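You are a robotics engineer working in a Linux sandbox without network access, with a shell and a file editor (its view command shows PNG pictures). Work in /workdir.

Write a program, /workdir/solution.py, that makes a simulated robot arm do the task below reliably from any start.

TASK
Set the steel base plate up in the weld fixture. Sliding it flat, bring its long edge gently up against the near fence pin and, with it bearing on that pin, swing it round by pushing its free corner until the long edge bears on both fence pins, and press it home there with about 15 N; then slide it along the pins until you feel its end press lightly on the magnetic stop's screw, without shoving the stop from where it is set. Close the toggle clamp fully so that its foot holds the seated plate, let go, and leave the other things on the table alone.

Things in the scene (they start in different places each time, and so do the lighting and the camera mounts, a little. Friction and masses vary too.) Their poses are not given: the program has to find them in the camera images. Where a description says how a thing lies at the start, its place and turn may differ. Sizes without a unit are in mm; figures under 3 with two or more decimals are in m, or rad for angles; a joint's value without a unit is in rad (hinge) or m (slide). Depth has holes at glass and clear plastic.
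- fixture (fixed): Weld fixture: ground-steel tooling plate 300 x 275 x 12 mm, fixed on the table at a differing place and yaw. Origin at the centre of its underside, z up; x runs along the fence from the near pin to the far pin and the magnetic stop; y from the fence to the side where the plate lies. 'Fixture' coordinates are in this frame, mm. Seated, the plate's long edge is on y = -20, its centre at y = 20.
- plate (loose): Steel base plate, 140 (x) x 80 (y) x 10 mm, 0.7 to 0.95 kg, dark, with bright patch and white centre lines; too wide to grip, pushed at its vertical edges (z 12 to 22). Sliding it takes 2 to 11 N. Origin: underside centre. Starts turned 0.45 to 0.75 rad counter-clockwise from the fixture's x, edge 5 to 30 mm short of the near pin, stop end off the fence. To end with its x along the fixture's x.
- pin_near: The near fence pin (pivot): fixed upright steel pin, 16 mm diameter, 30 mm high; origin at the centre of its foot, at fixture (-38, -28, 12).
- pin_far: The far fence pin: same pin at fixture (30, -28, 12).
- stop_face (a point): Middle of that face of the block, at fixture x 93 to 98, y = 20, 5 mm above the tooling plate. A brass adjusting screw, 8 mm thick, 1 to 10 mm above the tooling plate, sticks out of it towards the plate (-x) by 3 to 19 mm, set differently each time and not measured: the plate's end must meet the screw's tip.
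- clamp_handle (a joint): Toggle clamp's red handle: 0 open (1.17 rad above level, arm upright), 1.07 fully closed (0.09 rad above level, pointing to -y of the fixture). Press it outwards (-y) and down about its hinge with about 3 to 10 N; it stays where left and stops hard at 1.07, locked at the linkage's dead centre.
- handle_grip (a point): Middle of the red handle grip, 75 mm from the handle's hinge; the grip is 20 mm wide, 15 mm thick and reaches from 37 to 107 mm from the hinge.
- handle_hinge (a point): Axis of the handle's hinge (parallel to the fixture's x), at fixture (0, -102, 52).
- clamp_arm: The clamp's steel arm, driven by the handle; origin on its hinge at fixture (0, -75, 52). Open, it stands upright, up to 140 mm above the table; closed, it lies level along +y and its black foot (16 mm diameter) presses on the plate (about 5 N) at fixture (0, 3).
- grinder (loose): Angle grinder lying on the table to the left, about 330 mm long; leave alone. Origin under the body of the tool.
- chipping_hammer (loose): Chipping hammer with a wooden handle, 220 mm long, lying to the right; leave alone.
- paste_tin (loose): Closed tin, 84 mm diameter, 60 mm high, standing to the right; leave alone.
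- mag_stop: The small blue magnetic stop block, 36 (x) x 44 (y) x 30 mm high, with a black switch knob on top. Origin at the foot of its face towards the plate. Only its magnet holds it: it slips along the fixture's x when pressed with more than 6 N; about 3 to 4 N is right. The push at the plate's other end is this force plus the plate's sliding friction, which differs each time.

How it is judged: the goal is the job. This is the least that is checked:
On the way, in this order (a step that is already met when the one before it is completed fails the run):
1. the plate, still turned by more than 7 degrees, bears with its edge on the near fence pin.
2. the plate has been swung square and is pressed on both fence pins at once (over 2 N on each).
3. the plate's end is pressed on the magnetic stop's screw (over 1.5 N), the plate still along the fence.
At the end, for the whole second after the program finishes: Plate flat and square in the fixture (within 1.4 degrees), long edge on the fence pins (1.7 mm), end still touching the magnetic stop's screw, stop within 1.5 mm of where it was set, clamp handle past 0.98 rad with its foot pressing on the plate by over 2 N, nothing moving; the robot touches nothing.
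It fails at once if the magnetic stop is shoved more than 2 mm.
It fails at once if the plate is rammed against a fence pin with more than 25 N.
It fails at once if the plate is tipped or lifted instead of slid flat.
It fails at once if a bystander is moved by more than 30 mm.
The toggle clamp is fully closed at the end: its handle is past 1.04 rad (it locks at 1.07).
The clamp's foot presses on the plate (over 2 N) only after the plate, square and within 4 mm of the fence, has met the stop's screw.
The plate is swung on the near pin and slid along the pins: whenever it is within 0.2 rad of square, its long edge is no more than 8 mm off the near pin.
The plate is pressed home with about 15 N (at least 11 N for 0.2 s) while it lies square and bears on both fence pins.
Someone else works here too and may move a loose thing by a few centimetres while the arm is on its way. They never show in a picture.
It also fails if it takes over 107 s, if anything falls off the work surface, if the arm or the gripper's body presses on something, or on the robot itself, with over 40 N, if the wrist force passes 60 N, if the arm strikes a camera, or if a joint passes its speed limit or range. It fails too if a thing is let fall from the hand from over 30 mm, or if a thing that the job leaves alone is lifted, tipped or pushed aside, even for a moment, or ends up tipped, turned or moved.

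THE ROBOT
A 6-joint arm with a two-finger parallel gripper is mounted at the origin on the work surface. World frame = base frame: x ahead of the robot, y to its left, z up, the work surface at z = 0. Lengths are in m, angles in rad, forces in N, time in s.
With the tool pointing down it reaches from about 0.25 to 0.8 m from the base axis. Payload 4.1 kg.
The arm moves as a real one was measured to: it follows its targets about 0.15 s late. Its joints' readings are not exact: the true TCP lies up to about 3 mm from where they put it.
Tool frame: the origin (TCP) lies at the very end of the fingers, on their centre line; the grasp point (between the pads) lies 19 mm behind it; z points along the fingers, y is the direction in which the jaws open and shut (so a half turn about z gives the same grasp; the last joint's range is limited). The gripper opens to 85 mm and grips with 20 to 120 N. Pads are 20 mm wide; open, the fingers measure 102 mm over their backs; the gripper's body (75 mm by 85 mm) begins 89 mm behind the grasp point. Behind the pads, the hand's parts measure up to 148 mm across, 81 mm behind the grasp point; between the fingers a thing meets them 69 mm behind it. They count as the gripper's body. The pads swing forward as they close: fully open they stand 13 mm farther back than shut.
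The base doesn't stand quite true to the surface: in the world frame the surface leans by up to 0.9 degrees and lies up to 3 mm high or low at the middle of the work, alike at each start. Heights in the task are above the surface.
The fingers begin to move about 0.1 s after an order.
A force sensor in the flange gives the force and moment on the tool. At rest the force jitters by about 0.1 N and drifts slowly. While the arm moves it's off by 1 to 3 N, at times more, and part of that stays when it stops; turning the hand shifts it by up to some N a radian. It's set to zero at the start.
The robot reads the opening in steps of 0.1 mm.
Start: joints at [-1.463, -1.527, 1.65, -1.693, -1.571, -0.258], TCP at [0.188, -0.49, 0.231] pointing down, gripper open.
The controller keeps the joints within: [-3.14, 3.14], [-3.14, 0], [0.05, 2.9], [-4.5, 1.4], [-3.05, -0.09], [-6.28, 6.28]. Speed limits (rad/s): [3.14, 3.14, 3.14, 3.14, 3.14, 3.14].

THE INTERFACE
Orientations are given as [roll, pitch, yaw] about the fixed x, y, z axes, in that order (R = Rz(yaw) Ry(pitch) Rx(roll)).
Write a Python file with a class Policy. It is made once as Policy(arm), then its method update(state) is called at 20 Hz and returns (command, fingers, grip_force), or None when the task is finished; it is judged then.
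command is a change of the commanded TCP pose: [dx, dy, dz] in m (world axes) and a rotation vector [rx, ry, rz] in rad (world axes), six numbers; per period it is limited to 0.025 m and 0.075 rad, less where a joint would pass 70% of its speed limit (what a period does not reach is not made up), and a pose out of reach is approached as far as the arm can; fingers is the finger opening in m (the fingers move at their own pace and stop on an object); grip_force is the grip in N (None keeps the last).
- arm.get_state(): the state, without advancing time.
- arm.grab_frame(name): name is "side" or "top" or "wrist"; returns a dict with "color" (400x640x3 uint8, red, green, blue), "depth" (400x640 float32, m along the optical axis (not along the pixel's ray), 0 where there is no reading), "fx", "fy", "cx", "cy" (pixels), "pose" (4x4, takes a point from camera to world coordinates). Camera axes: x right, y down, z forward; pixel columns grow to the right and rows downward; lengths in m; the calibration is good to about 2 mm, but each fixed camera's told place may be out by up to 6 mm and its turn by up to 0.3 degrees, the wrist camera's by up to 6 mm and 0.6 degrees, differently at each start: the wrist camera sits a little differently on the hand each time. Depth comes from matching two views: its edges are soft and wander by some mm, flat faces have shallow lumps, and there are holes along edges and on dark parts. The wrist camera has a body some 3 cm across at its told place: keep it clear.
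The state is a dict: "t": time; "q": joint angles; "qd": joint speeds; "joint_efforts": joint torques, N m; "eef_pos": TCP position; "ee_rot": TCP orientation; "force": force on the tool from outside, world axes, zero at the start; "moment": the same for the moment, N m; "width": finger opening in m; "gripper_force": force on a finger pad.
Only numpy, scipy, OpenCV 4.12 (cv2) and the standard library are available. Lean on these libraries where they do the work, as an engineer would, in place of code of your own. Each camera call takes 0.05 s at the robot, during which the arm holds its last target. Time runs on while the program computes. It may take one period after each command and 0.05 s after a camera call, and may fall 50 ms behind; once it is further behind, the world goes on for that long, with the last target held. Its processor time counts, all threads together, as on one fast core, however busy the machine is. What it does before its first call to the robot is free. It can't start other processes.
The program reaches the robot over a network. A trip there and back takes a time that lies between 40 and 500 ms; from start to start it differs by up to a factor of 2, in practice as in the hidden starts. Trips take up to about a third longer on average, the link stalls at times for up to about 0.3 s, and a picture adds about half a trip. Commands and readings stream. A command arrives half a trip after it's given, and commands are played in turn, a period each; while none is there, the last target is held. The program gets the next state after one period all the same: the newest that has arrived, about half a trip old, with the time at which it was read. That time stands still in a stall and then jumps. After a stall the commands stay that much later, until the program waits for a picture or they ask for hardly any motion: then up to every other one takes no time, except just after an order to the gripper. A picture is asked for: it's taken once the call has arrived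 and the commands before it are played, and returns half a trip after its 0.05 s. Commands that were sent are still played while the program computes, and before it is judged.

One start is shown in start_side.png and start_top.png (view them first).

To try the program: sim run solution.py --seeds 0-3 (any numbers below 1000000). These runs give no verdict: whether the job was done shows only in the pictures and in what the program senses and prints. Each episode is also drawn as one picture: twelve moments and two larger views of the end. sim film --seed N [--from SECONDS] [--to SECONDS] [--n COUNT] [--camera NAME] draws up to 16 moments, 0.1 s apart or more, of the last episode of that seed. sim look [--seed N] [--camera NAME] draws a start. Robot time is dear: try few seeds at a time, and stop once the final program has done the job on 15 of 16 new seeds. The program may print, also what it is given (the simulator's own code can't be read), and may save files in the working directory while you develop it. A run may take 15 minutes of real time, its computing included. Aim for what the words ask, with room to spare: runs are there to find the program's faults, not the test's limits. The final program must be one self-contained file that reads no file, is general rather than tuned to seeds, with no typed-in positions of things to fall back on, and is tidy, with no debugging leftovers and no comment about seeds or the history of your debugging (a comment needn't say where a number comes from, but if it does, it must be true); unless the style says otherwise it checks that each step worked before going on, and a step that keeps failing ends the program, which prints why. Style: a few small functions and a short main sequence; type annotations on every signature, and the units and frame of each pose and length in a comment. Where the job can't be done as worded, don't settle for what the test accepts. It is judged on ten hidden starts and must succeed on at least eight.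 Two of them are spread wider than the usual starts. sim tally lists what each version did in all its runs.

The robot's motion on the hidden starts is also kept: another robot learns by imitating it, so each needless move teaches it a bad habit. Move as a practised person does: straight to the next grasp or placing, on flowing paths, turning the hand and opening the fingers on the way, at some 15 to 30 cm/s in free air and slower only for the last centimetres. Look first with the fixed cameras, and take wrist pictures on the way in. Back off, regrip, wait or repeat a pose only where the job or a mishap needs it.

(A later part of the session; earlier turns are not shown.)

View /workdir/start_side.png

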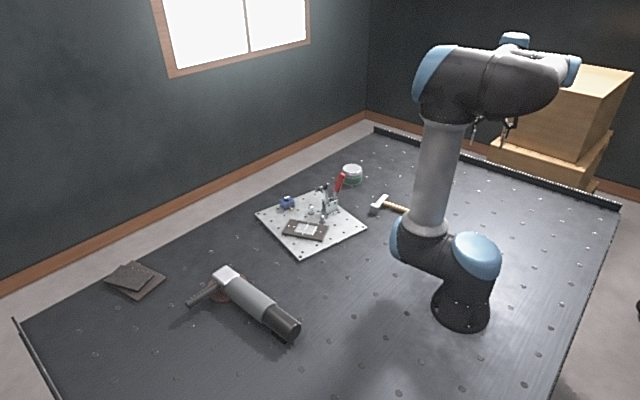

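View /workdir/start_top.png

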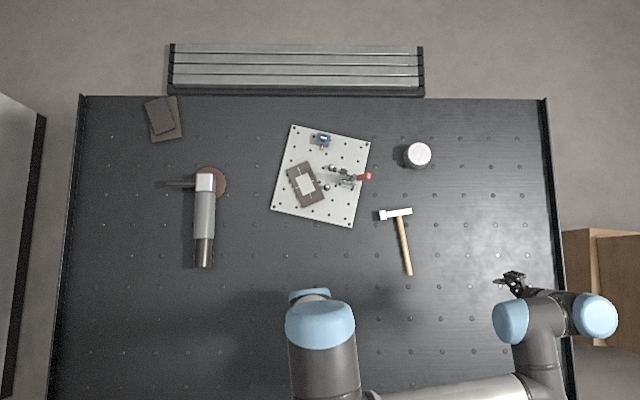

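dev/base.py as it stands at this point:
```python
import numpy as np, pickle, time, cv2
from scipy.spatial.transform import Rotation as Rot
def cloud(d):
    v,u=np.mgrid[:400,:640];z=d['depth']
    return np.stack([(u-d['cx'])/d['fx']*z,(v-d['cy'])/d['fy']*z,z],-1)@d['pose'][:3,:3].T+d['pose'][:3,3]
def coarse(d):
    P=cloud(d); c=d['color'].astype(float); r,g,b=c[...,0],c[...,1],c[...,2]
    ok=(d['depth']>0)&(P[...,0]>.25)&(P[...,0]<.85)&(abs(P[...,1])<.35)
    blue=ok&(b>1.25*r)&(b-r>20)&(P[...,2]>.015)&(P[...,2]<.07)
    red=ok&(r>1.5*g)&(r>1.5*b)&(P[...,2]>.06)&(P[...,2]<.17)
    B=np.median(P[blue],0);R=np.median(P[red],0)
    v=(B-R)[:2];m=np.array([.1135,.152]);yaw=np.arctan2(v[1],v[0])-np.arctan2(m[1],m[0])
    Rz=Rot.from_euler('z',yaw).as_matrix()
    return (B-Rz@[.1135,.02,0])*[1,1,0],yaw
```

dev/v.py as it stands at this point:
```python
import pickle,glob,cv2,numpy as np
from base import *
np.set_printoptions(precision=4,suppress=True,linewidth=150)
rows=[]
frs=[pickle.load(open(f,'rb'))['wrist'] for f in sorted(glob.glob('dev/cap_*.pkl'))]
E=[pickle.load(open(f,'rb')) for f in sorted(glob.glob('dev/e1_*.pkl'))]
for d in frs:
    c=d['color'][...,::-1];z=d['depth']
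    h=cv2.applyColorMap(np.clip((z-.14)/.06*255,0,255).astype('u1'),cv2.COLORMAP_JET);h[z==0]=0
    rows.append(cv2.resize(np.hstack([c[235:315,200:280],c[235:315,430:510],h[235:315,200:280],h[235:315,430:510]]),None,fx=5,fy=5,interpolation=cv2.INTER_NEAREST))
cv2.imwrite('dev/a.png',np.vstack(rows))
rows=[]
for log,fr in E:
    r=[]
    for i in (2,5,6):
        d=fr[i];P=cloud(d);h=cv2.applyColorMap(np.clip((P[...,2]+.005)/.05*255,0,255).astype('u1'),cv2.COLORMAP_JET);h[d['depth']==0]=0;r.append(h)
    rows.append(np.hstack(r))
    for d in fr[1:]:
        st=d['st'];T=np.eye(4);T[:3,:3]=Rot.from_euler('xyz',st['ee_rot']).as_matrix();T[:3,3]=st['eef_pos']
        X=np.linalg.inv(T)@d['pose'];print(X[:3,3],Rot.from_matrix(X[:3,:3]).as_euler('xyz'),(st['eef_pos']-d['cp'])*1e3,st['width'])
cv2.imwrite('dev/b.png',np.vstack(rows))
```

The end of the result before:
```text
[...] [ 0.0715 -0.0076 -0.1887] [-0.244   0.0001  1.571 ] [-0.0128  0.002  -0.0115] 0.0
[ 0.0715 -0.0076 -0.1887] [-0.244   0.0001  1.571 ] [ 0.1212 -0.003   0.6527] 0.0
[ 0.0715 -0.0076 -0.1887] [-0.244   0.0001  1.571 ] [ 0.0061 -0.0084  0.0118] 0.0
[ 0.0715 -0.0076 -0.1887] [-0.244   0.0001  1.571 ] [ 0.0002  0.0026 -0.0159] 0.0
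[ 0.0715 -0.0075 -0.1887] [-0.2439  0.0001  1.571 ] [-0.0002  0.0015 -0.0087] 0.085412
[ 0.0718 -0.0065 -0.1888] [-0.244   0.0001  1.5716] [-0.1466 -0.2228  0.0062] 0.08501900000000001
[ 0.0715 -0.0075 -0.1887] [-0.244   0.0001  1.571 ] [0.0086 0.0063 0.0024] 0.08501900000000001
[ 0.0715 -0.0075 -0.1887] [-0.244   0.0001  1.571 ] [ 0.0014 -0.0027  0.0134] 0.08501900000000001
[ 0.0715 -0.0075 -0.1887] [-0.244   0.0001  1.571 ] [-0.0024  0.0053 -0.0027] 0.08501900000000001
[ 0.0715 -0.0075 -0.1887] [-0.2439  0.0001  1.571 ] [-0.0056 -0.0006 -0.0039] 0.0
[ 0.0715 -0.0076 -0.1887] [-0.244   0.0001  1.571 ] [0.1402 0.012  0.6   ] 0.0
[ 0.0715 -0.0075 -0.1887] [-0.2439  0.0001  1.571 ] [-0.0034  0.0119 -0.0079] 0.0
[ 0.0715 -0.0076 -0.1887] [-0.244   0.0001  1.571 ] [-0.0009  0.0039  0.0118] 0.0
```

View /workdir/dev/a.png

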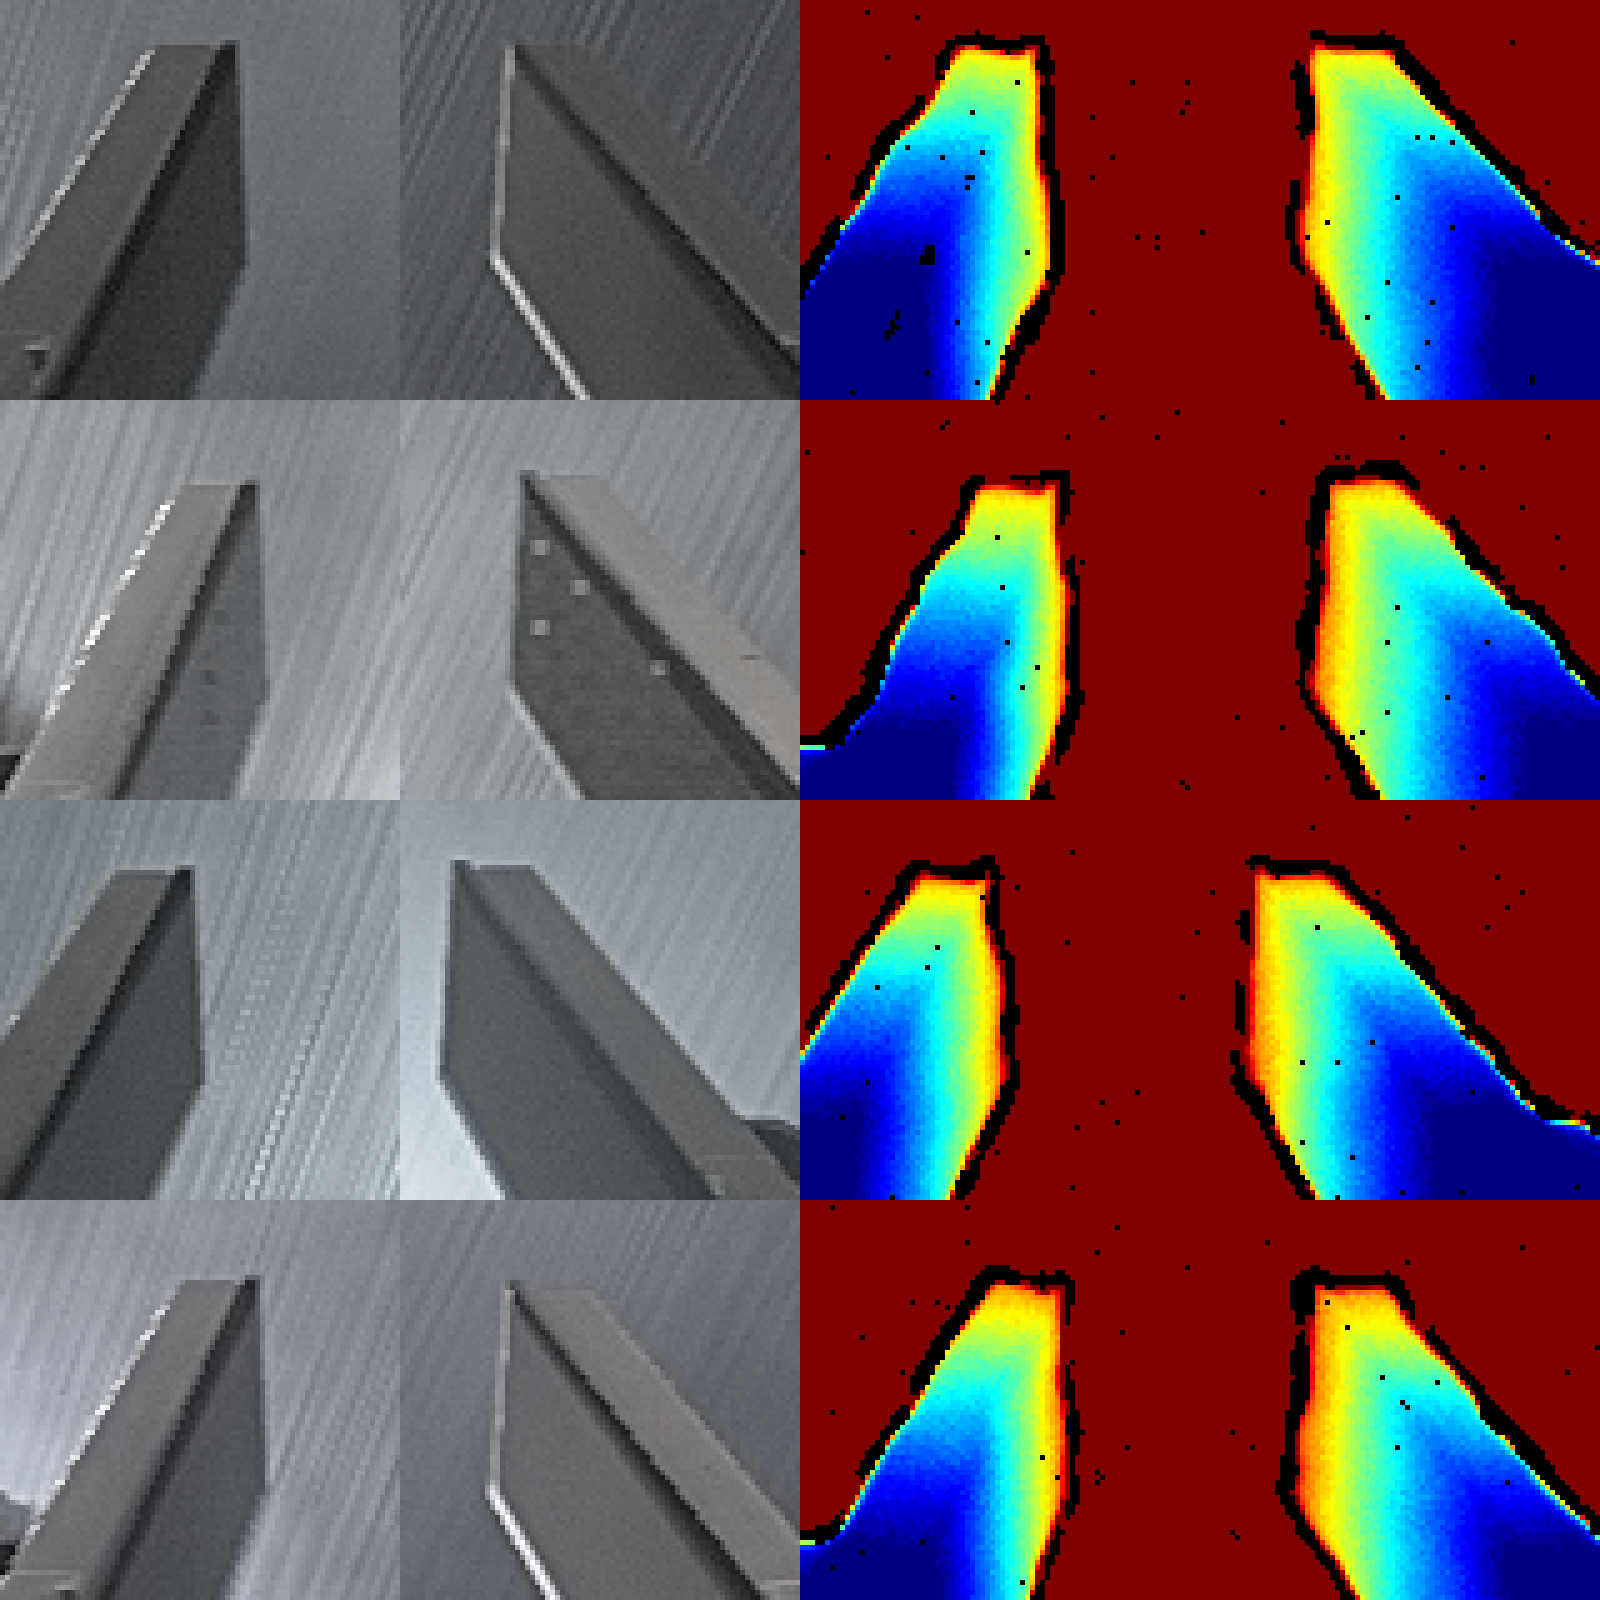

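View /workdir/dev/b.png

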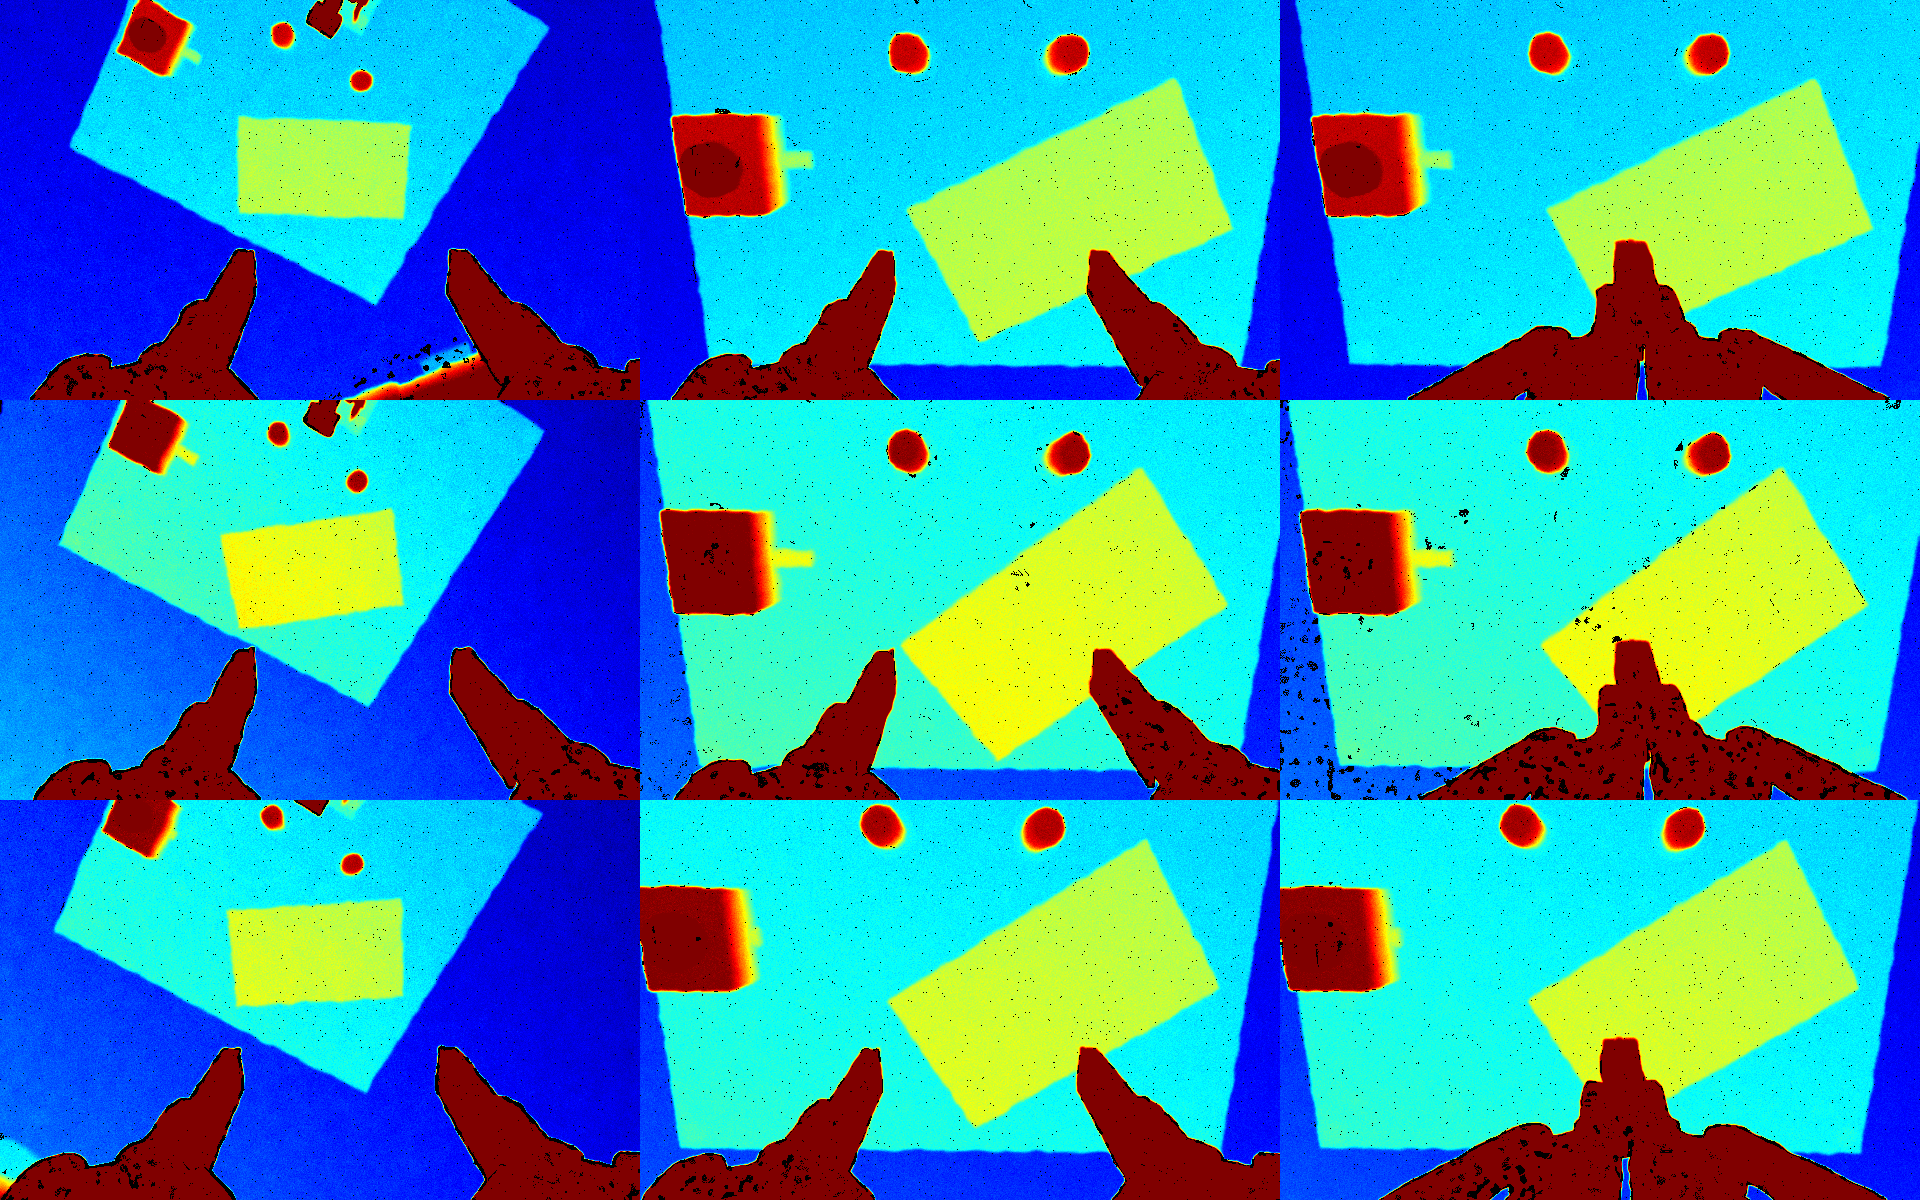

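```bash
cd /workdir; cat > dev/v.py <<'E'
import pickle,glob,cv2,numpy as np
from base import *
np.set_printoptions(precision=2,suppress=True,linewidth=170)
E=[pickle.load(open(f,'rb')) for f in sorted(glob.glob('dev/e1_*.pkl'))]
def tool(d):
    st=d['st'];R=Rot.from_euler('xyz',st['ee_rot']).as_matrix();return (cloud(d)-st['eef_pos'])@R*1e3
def plane(Q):
    for t in(4,2,1,1):
        A=np.c_[Q[:,:2],np.ones(len(Q))];c=np.linalg.lstsq(A,Q[:,2],rcond=None)[0];Q=Q[abs(A@c-Q[:,2])<t]
    return c
rows=[]
for log,fr in E:
    print('--')
    for i in (3,4,5,6,7,8):
        d=fr[i];P=cloud(d)[d['depth']>0]*1e3;z0=np.median(P[(P[:,2]>8)&(P[:,2]<21),2]);Q=P[abs(P[:,2]-z0)<4]-np.r_[d['st']['eef_pos'][:2]*1e3,0];c=plane(Q)
        Q2=P-np.r_[d['st']['eef_pos'][:2]*1e3,0];h=Q2[:,2]-Q2[:,:2]@c[:2]-c[2]
        print(i,'plane',c*[57.3,57.3,1],'tcpz',d['st']['eef_pos'][2]*1e3,'plate h',np.median(h[abs(h-10)<3]),'table',np.median(h[abs(h+12)<3]))
    r=[]
    for i in (1,3,6):
        d=fr[i];Q=tool(d)[(d['depth']>0)];Q=Q[(Q[:,2]<8)&(Q[:,2]>-70)&(abs(Q[:,0])<30)&(abs(Q[:,1])<75)]
        im=np.full((400,640),255,'u1')
        im[np.clip(((Q[:,2]+70)*5).astype(int),0,399),np.clip((Q[:,1]*3+200).astype(int),0,639)]=0
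        im[np.clip(((Q[:,2]+70)*5).astype(int),0,399),np.clip((Q[:,0]*5+520).astype(int),0,639)]=0
        im[350]=128;im[:,200]=128;im[:,520]=128;r.append(im)
    rows.append(np.hstack(r))
cv2.imwrite('dev/a.png',np.vstack(rows))
E
python3 dev/v.py
```

View /workdir/dev/a.png

```text
--
3 plane [-0.06  0.53 12.48] tcpz 189.9985680799689 plate h 10.073675400542706 table -11.959291871669656
4 plane [-0.07  0.55 12.79] tcpz 100.00945757018125 plate h 10.107841669083058 table -11.984131265768328
5 plane [-0.07  0.68 12.72] tcpz 39.99007661807954 plate h 10.087483444800167 table -12.001377823122466
6 plane [-0.07  0.68 12.72] tcpz 40.01689359484828 plate h 10.11016076481015 table -11.982633616045712
7 plane [-0.06  0.68 13.2 ] tcpz 13.971926853811416 plate h 10.123548176859401 table -11.985219735253262
8 plane [-0.12  0.69 10.89] tcpz 200.00833956415426 plate h 10.070879988525466 table -12.006528966952532
--
3 plane [ 0.6   0.85 14.9 ] tcpz 190.00329974291157 plate h 10.139156741577455 table -11.939067578263021
4 plane [ 0.61  0.88 15.34] tcpz 100.01398889056516 plate h 10.125122431105948 table -12.002184683381806
5 plane [ 0.69  0.65 15.33] tcpz 39.9960760316512 plate h 10.1125099028818 table -11.990416709466686
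6 plane [ 0.69  0.66 15.34] tcpz 39.98847060400259 plate h 10.117928430555104 table -11.9913317121101
7 plane [ 0.7   0.65 15.85] tcpz 14.252734943065375 plate h 10.120717496539994 table -12.010805347582094
8 plane [ 0.64  0.64 13.36] tcpz 200.01177264167444 plate h 10.072483033792414 table -12.063537852774838
--
3 plane [ 0.13  0.81 13.64] tcpz 190.00235811836353 plate h 10.074066654423316 table -11.942418722100914
4 plane [ 0.13  0.82 13.85] tcpz 100.01339559212558 plate h 10.122272843018242 table -11.963333908582092
5 plane [ 0.25  0.82 14.17] tcpz 39.9973466420072 plate h 10.097757459387543 table -11.969281474661893
6 plane [ 0.25  0.82 14.17] tcpz 39.99614678390588 plate h 10.110519916167771 table -11.967279373835595
7 plane [ 0.27  0.81 14.88] tcpz 13.719953255513603 plate h 10.105375257827973 table -11.983411695817352
8 plane [ 0.22  0.82 12.74] tcpz 199.99210355545776 plate h 10.088929468691633 table -12.006960054043589
```

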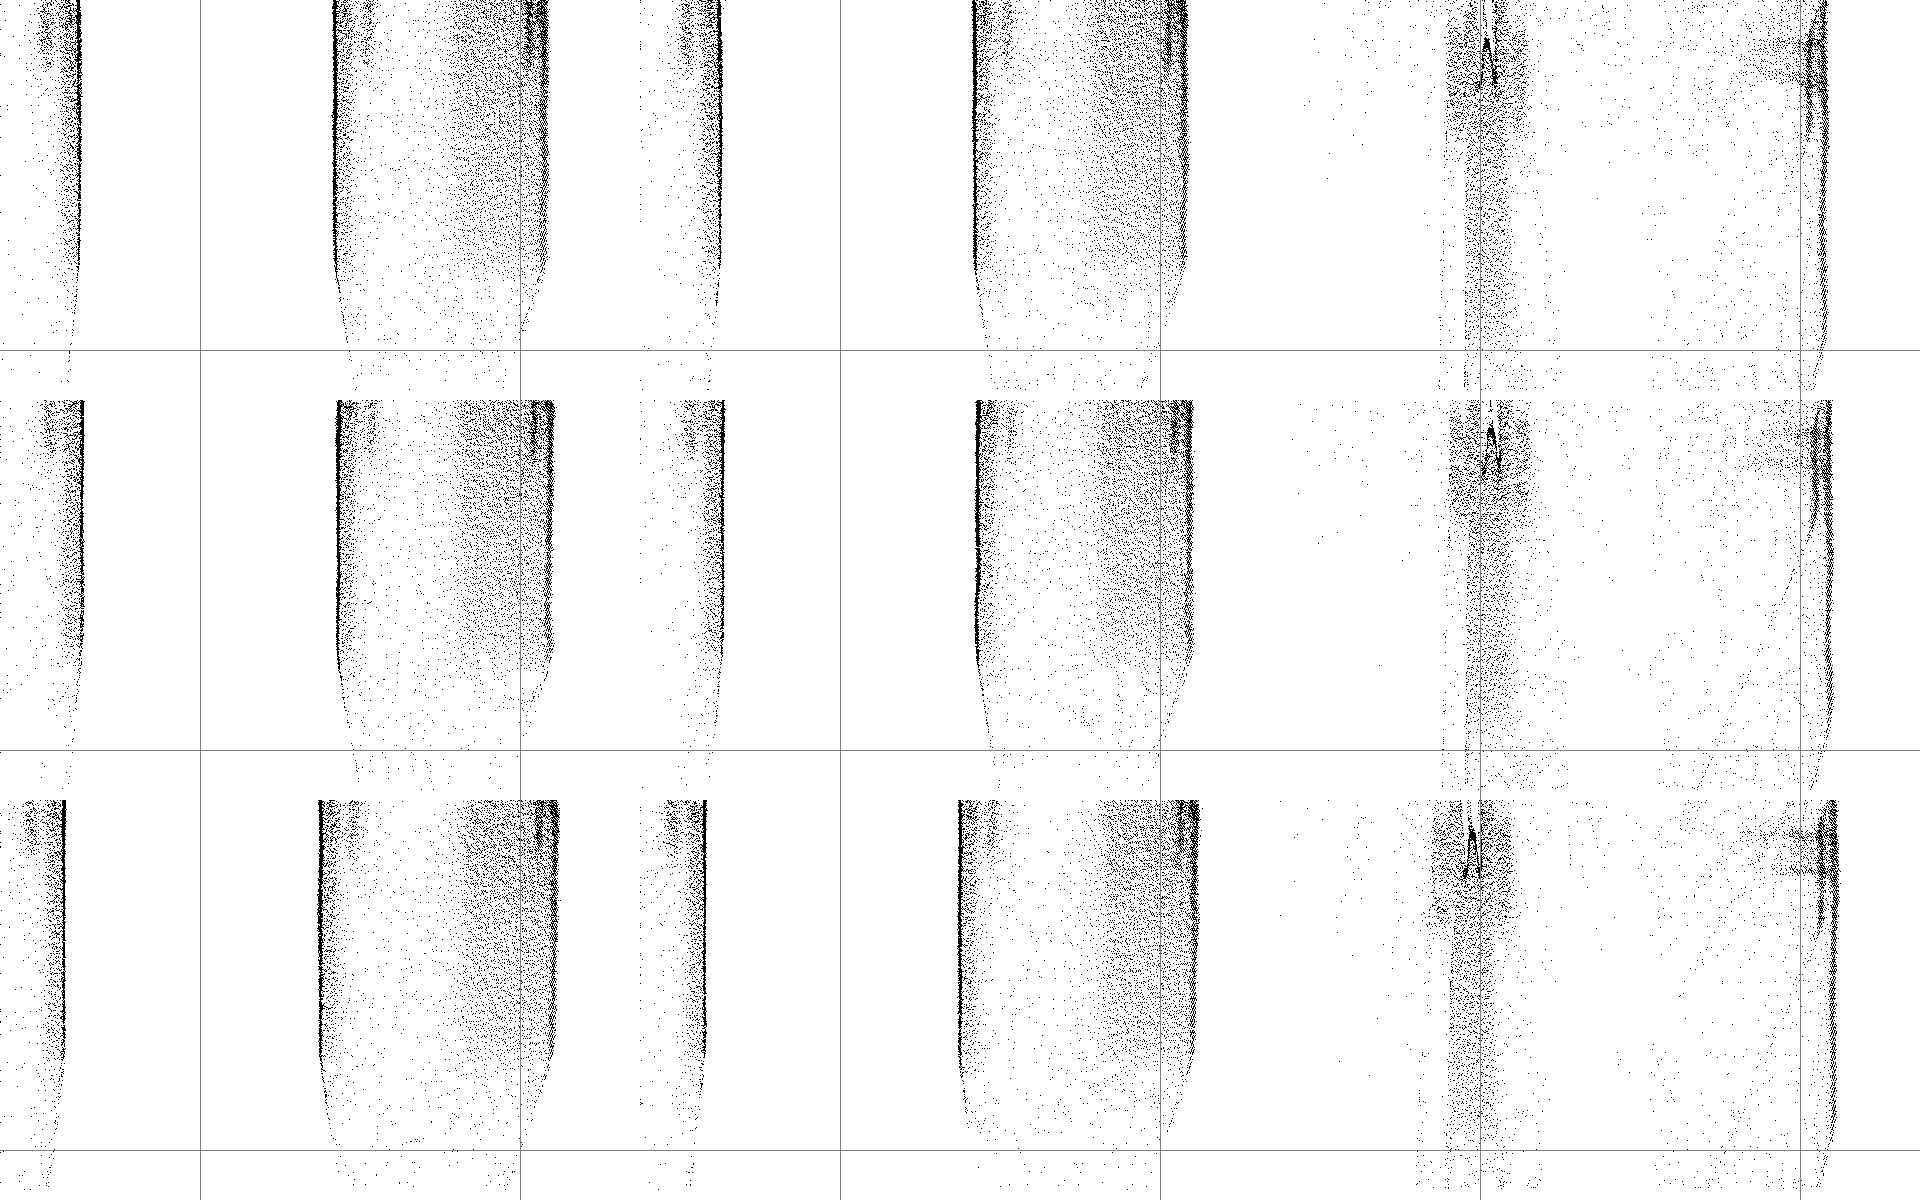

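```bash
cd /workdir; cat > dev/v.py <<'E'
import pickle,glob,cv2,numpy as np
from base import *
np.set_printoptions(precision=2,suppress=True,linewidth=170)
E=[pickle.load(open(f,'rb')) for f in sorted(glob.glob('dev/e1_*.pkl'))]
def tool(d):
    st=d['st'];R=Rot.from_euler('xyz',st['ee_rot']).as_matrix();return (cloud(d)-st['eef_pos'])@R*1e3
for (log,fr),tr in zip(E,(.8,-1.6,-1.15)):
    print('-- true dz',tr)
    for i in (1,3,4,5):
        d=fr[i];Q=tool(d)[d['depth']>0];o=[]
        for s in(-1,1):
            f=Q[(abs(Q[:,0])<25)&(abs(s*Q[:,1]-46)<18)&(Q[:,2]>-55)&(Q[:,2]<0)];m=f[f[:,2]<-25]
            x=np.percentile(m[:,0],90);y=np.median(m[m[:,0]<x-4,1])
            face=lambda p:p[abs(s*(p[:,1]-y)-4.5)<2]
            x=np.median(face(m)[:,0]);g=face(f);g=g[abs(g[:,0]-x)<.8]
            A=face(m);sl=np.polyfit(A[:,2],A[:,0],1)[0]*57.3
            o.append([x,y,np.percentile(g[:,2],99),np.sort(g[:,2])[-10],sl])
        o=np.array(o);print(i,o.mean(0),'yaw',(o[1,0]-o[0,0])/94*57.3,'w',o[1,1]-o[0,1],o[:,2],'err',o[:,2].mean()-tr)
E
python3 dev/v.py
```

```text
-- true dz 0.8
1 [  4.69   2.39 -14.83 -16.87  -0.78] yaw -0.4484777951964086 w 85.18284709960695 [-15.13 -14.54] err -15.63420632370299
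3 [  4.77   2.53 -16.01 -17.39  -2.61] yaw -0.28164520619802413 w 84.81900336133175 [-15.89 -16.13] err -16.807224363586176
4 [  4.72   2.45 -16.14 -16.73  -1.94] yaw -0.4177365408026077 w 84.7301937720211 [-15.43 -16.85] err -16.940833166327575
5 [  4.67   2.48 -13.54 -15.77  -1.27] yaw -0.30738179427831824 w 84.98201862296446 [-14.51 -12.56] err -14.337738443919338
-- true dz -1.6
1 [  5.77   3.32 -17.01 -18.9   -2.54] yaw 0.07660462084868146 w 85.55862554646899 [-18.71 -15.32] err -15.41417338957366
3 [  5.78   3.35 -16.49 -19.2    0.67] yaw 0.09382873491953089 w 85.07085598816988 [-17.84 -15.14] err -14.889378340736217
4 [  5.89   3.35 -17.46 -19.24  -3.52] yaw 0.07055824328006856 w 85.19302402689794 [-17.74 -17.18] err -15.859956288151666
5 [  5.89   3.29 -17.23 -18.34  -1.72] yaw 0.0066613473700102895 w 85.18083442937197 [-18.32 -16.14] err -15.631115981774718
-- true dz -1.15
1 [  6.71  -2.6  -18.95 -20.12  -2.27] yaw 0.04686781790420339 w 85.53207230226074 [-18.43 -19.47] err -17.798667470866334
3 [  6.76  -2.55 -18.36 -19.83  -0.95] yaw 0.11529347411170295 w 85.15311097123798 [-18.04 -18.69] err -17.21337726453364
4 [  6.75  -2.62 -18.22 -19.82   0.09] yaw -0.11208677545015062 w 85.02685977476264 [-18.18 -18.26] err -17.065733770044716
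5 [  6.74  -2.61 -17.44 -18.85   0.49] yaw 0.046663902280025385 w 85.0963245297305 [-17.5  -17.38] err -16.286964887879193
```

```bash
cd /workdir; cat > dev/per.py <<'E'
from __future__ import annotations

from collections import deque
from collections.abc import Callable, Generator
from dataclasses import dataclass
from typing import Any

import cv2
import numpy as np
from scipy.interpolate import BPoly
from scipy.optimize import least_squares
from scipy.spatial.transform import Rotation

Array = np.ndarray
Frame = dict[str, Any]

TOOLING_HALF = np.array([0.150, 0.1375])
TOOLING_TOP = 0.012
PLATE_HALF = np.array([0.070, 0.040])
PLATE_TOP = 0.022
NEAR_PIN = np.array([-0.038, -0.028])
FAR_PIN = np.array([0.030, -0.028])
PIN_RADIUS = 0.008
PAD_HALF = 0.010
class StepFailed(Exception): pass

def rigid(xyz: Any, yaw: float = 0.0) -> Array:
    pose = np.eye(4)
    pose[:3, :3], pose[:3, 3] = Rotation.from_euler("z", yaw).as_matrix(), xyz
    return pose

def turned(xy: Any, angle: float) -> Array:
    c, s = np.cos(angle), np.sin(angle)
    return np.asarray(xy) @ np.array([[c, s], [-s, c]])

def cloud(frame: Frame, camera: Array) -> Array:
    z = np.where(frame["depth"] > 0, frame["depth"], np.float32("nan"))
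    rows, cols = np.indices(z.shape, np.float32)
    rays = cv2.merge([(cols - frame["cx"]) / frame["fx"] * z, (rows - frame["cy"]) / frame["fy"] * z, z])
    return cv2.transform(rays, camera[:3])

def blobs(mask: Array, least: int) -> list[Array]:
    count, labels, stats, _ = cv2.connectedComponentsWithStats(mask.astype(np.uint8))
    areas = stats[:, cv2.CC_STAT_AREA]
    return [labels == i for i in sorted(range(1, count), key=lambda i: -areas[i])[:5] if areas[i] >= least]

def spot_fixture(frame: Frame) -> Array:
    points = cloud(frame, frame["pose"])
    red, green, blue = cv2.split(frame["color"].astype(np.float32))
    z = points[..., 2]
    stops = blobs((blue > 1.2 * red) & (blue > red + 15) & (z > 0.015) & (z < 0.07), 15)
    grips = blobs((red > 1.35 * np.maximum(green, blue)) & (z > 0.06) & (z < 0.18), 8)
    stop, grip = np.array([0.1135, 0.020]), np.array([0.0, -0.134])
    pairs = [(np.median(points[s], 0)[:2], np.median(points[g], 0)[:2]) for s in stops for g in grips]
    misfit = [abs(np.linalg.norm(s - g) - np.linalg.norm(stop - grip)) for s, g in pairs]
    if min(misfit, default=1.0) > 0.03:
        raise StepFailed("the top camera does not show the stop and the clamp's handle")
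    s, g = pairs[int(np.argmin(misfit))]
    yaw = np.arctan2(*(s - g)[::-1]) - np.arctan2(*(stop - grip)[::-1])
    return rigid([*(s - turned(stop, yaw)), 0.0], yaw)

def mount_error(frame: Frame, tool: Array) -> Array:
    points = cloud(frame, np.linalg.inv(tool) @ frame["pose"]).reshape(-1, 3)
    points = points[(abs(points[:, 0]) < 0.025) & (abs(points[:, 2] + 0.028) < 0.027)]
    tips = []
    for side in (-1, 1):
        finger = points[abs(side * points[:, 1] - 0.046) < 0.018]
        pad = finger[finger[:, 2] < -0.026]
        inner = np.median(pad[pad[:, 0] < np.percentile(pad[:, 0], 90) - 0.004, 1])
        face = finger[abs(side * (finger[:, 1] - inner) - 0.0045) < 0.002]
        front = np.median(face[face[:, 2] < -0.026, 0])
        tips.append([front, inner, np.percentile(face[abs(face[:, 0] - front) < 0.0008, 2], 99)])
    left, right = np.array(tips)
    yaw = (left[0] - right[0]) / 0.094
    return rigid([PAD_HALF, 0.0, -0.0161]) @ np.linalg.inv(rigid((left + right) / 2, yaw))

def level(points: Array) -> Array:
    inside = points[::4, ::4].reshape(-1, 3).astype(float)
    inside = inside[(abs(inside[:, :2]) < TOOLING_HALF - 0.02).all(1)]
    basis = np.c_[inside[:, :2], np.ones(len(inside))]
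    plane = np.array([0.0, 0.0, np.percentile(inside[:, 2], 25)])
    for band in (0.004, 0.002, 0.001):
        on = abs(basis @ plane - inside[:, 2]) < band
        plane = np.linalg.lstsq(basis[on], inside[on, 2], rcond=None)[0]
    pose = rigid([0.0, 0.0, plane[2] - TOOLING_TOP])
    pose[:3, :3] = Rotation.from_rotvec([plane[1], -plane[0], 0.0]).as_matrix()
    return pose

def on_plane(points: Array, eye: Array, z: float) -> Array:
    return eye[:2] + (points[:, :2] - eye[:2]) * ((z - eye[2]) / (points[:, 2:] - eye[2]))

def rim(points: Array, eye: Array, low: float, high: float) -> Array:
    z = points[..., 2]
    clear = cv2.dilate((z > high + 0.004).astype(np.uint8), np.ones((13, 13), np.uint8)) == 0
    upper, lower = clear & (z >= (low + high) / 2), clear & (z < (low + high) / 2) & (z > low - 0.004)
    cross = cv2.getStructuringElement(cv2.MORPH_CROSS, (3, 3))
    touch = [cv2.dilate(m.astype(np.uint8), cross) > 0 for m in (upper, lower)]
    return on_plane(points[(upper & touch[1]) | (lower & touch[0])][::3].astype(float), eye, high)

def fit_rectangle(edge: Array, half: Array, guess: Array) -> tuple[Array, int]:
    def misfit(pose: Array) -> Array:
        outside = (abs(turned(edge - pose[:2], -pose[2])) - half).max(1)
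        return np.r_[outside, (pose - guess) * [0.1, 0.1, 0.01]]
    pose = guess
    for scale in (0.006, 0.001):
        pose = least_squares(misfit, pose, loss="cauchy", f_scale=scale, x_scale=[1, 1, 10], max_nfev=25).x
    return pose, int(np.sum(abs(misfit(pose)) < 0.0012))

def find_plate(points: Array, eye: Array) -> Array:
    flat = cv2.medianBlur((abs(points[..., 2] - PLATE_TOP) < 0.002).astype(np.uint8), 5)
    found = blobs(flat, 3000)
    if not found: raise StepFailed("the plate is not in the wrist picture")
    corners = cv2.boxPoints(cv2.minAreaRect(points[found[0] & np.isfinite(points[..., 2])][::7, :2].copy()))
    side = max(corners[1] - corners[0], corners[2] - corners[1], key=np.linalg.norm)
    guess = np.array([*corners.mean(0), np.arctan(side[1] / side[0])], float)
    pose, support = fit_rectangle(rim(points, eye, TOOLING_TOP, PLATE_TOP), PLATE_HALF, guess)
    return pose, support
E
cat > dev/v.py <<'E'
import pickle,glob,time
from per import *
np.set_printoptions(precision=2,suppress=True,linewidth=190)
E=[pickle.load(open(f,'rb')) for f in sorted(glob.glob('dev/e1_*.pkl'))]
def tool(d):
    st=d['st'];T=np.eye(4);T[:3,:3]=Rotation.from_euler('xyz',st['ee_rot']).as_matrix();T[:3,3]=st['eef_pos'];return T
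S=np.array([1e3,1e3,57.3])
for log,fr in E:
    F=spot_fixture(fr[0]);print('--',F[:3,3]*1e3,np.arctan2(F[1,0],F[0,0])*57.3)
    M=mount_error(fr[3],tool(fr[3]))
    for i in (2,3,4,5,6,8,9):
        t0=time.time();d=fr[i];T=tool(d);cam=T@M@np.linalg.inv(T)@d['pose']
        F=F@level(cloud(d,np.linalg.inv(F)@cam));c=np.linalg.inv(F)@cam
        p,n=fit_rectangle(rim(cloud(d,c),c[:3,3],0,TOOLING_TOP),TOOLING_HALF,np.zeros(3));F=F@rigid([*p[:2],0],p[2])
        c=np.linalg.inv(F)@cam;P=cloud(d,c);pl,m=find_plate(P,c[:3,3]);t=time.time()-t0
        pins=[]
        for q in(NEAR_PIN,FAR_PIN):
            Q=P[(np.linalg.norm(P[...,:2]-q,axis=-1)<.013)&(abs(P[...,2]-.04)<.005)];pins+=list((Q[:,:2].mean(0)-q)*1e3) if len(Q) else [np.nan]*2
        e=rim(P,c[:3,3],TOOLING_TOP,PLATE_TOP);o=(abs(turned(e-pl[:2],-pl[2]))-PLATE_HALF).max(1);e2=(abs(rim(P,c[:3,3],0,TOOLING_TOP))-TOOLING_HALF).max(1)
        print(i,F[:3,3]*1e3,'%.2f'%(np.arctan2(F[1,0],F[0,0])*57.3),n,pl*S,m,np.array(pins),turned(NEAR_PIN-pl[:2],-pl[2])*1e3,'dil %.2f %.2f'%(np.median(o)*1e3,np.median(e2)*1e3),'%.3f'%t)
E
python3 dev/v.py
```

```text
-- [532.9    3.52   0.  ] -11.890850763545007
2 [537.92   6.2   -0.05] -11.17 405 [-45.71  48.7   26.59] 315 [ 0.36  0.97 -0.82  0.32] [-27.43 -72.04] dil 0.42 -0.09 0.218
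3 [538.     6.08  -0.05] -11.16 418 [-45.85  48.92  26.73] 311 [ 0.02  0.86 -1.07  0.19] [-27.59 -72.23] dil 0.35 -0.03 0.039
4 [538.95   6.29   0.07] -11.17 501 [-46.29  49.05  26.43] 453 [0.2  1.45  nan  nan] [-26.87 -72.69] dil 0.22 -0.23 0.040
5 [538.68   6.25   0.13] -11.36 429 [-45.62  48.84  26.79] 461 [ 1.32  0.93 -0.35  1.24] [-27.83 -72.03] dil 0.51 -0.29 0.042
6 [538.84   6.67   0.13] -11.28 377 [-45.57  48.39  26.55] 439 [ 1.19  0.6  -0.57  0.64] [-27.37 -71.72] dil 0.48 -0.38 0.040
8 [536.96   6.76  -0.31] -11.27 435 [-45.39  46.91  26.13] 114 [ 0.63 -1.28 -0.11 -2.03] [-26.36 -70.5 ] dil 0.85 -0.24 0.042
9 [537.19   7.34  -0.94] -11.26 438 [-44.48  47.24  26.63] 125 [-0.65 -1.6  -5.65  0.9 ] [-27.93 -70.17] dil 0.87 -0.31 0.034
-- [598.66  -0.33   0.  ] -13.418623893485037
2 [606.37   3.47   2.19] -13.24 444 [-43.74  50.66  38.36] 312 [ 0.27  0.68 -0.62  0.46] [-44.31 -65.25] dil 0.46 -0.20 0.035
3 [606.5    3.56   2.19] -13.32 412 [-43.68  50.37  38.62] 310 [ 0.18  0.4  -0.8   0.46] [-44.47 -64.78] dil 0.41 -0.20 0.040
4 [606.27   3.35   2.22] -13.26 489 [-44.06  50.45  38.08] 436 [0.55 0.94  nan  nan] [-43.62 -65.49] dil 0.30 -0.10 0.034
5 [605.62   2.38   2.2 ] -13.21 443 [-43.55  50.38  38.22] 445 [ 0.83  0.66 -0.88  0.69] [-44.13 -65.02] dil 0.57 -0.24 0.038
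6 [605.68   2.11   2.2 ] -13.25 375 [-43.67  50.54  37.96] 389 [ 0.75  0.86 -0.8   1.06] [-43.84 -65.41] dil 0.58 -0.34 0.037
8 [605.71   2.52   1.87] -13.27 413 [-49.2    9.23 -50.05] 67 [ 1.19 -1.48 -0.48 -1.18] [ 35.74 -15.32] dil 0.62 -0.20 0.045
9 [605.68   3.25   2.57] -13.30 470 [-44.01  48.91  38.63] 119 [-0.85 -1.8  -6.26  0.62] [-43.32 -63.84] dil 1.48 -0.07 0.037
-- [560.68 -26.09   0.  ] 13.358304650559456
2 [571.07 -27.3   -0.96] 13.29 407 [-49.23  46.06  32.95] 314 [-0.19  0.09 -1.29  0.55] [-30.86 -68.26] dil 0.17 0.24 0.034
3 [570.99 -27.56  -0.94] 13.35 418 [-49.01  46.11  32.74] 320 [ 0.12  0.51 -1.06  1.12] [-30.82 -68.29] dil 0.19 0.20 0.033
4 [571.64 -27.36  -1.06] 13.41 450 [-49.24  46.17  32.68] 467 [0.13 1.25  nan  nan] [-30.58 -68.5 ] dil 0.18 -0.10 0.033
5 [571.93 -27.67  -0.85] 13.49 489 [-48.98  46.    32.67] 487 [ 0.6   1.18 -1.39  1.03] [-30.7  -68.22] dil 0.39 -0.23 0.036
6 [571.88 -27.88  -0.85] 13.37 432 [-48.93  46.1   32.65] 450 [ 0.67  1.28 -1.1   1.18] [-30.78 -68.29] dil 0.42 -0.34 0.037
8 [570.56 -27.71  -0.7 ] 13.39 435 [-89.97  53.68 -57.23] 84 [ 0.2  -1.24 -0.16 -1.24] [96.81 -0.52] dil -0.06 -0.31 0.042
9 [570.04 -27.38  -0.91] 13.43 471 [-48.1   44.98  32.7 ] 119 [-0.56 -0.84 -5.05 -1.62] [-30.92 -66.88] dil 56.74 -0.20 0.039
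```

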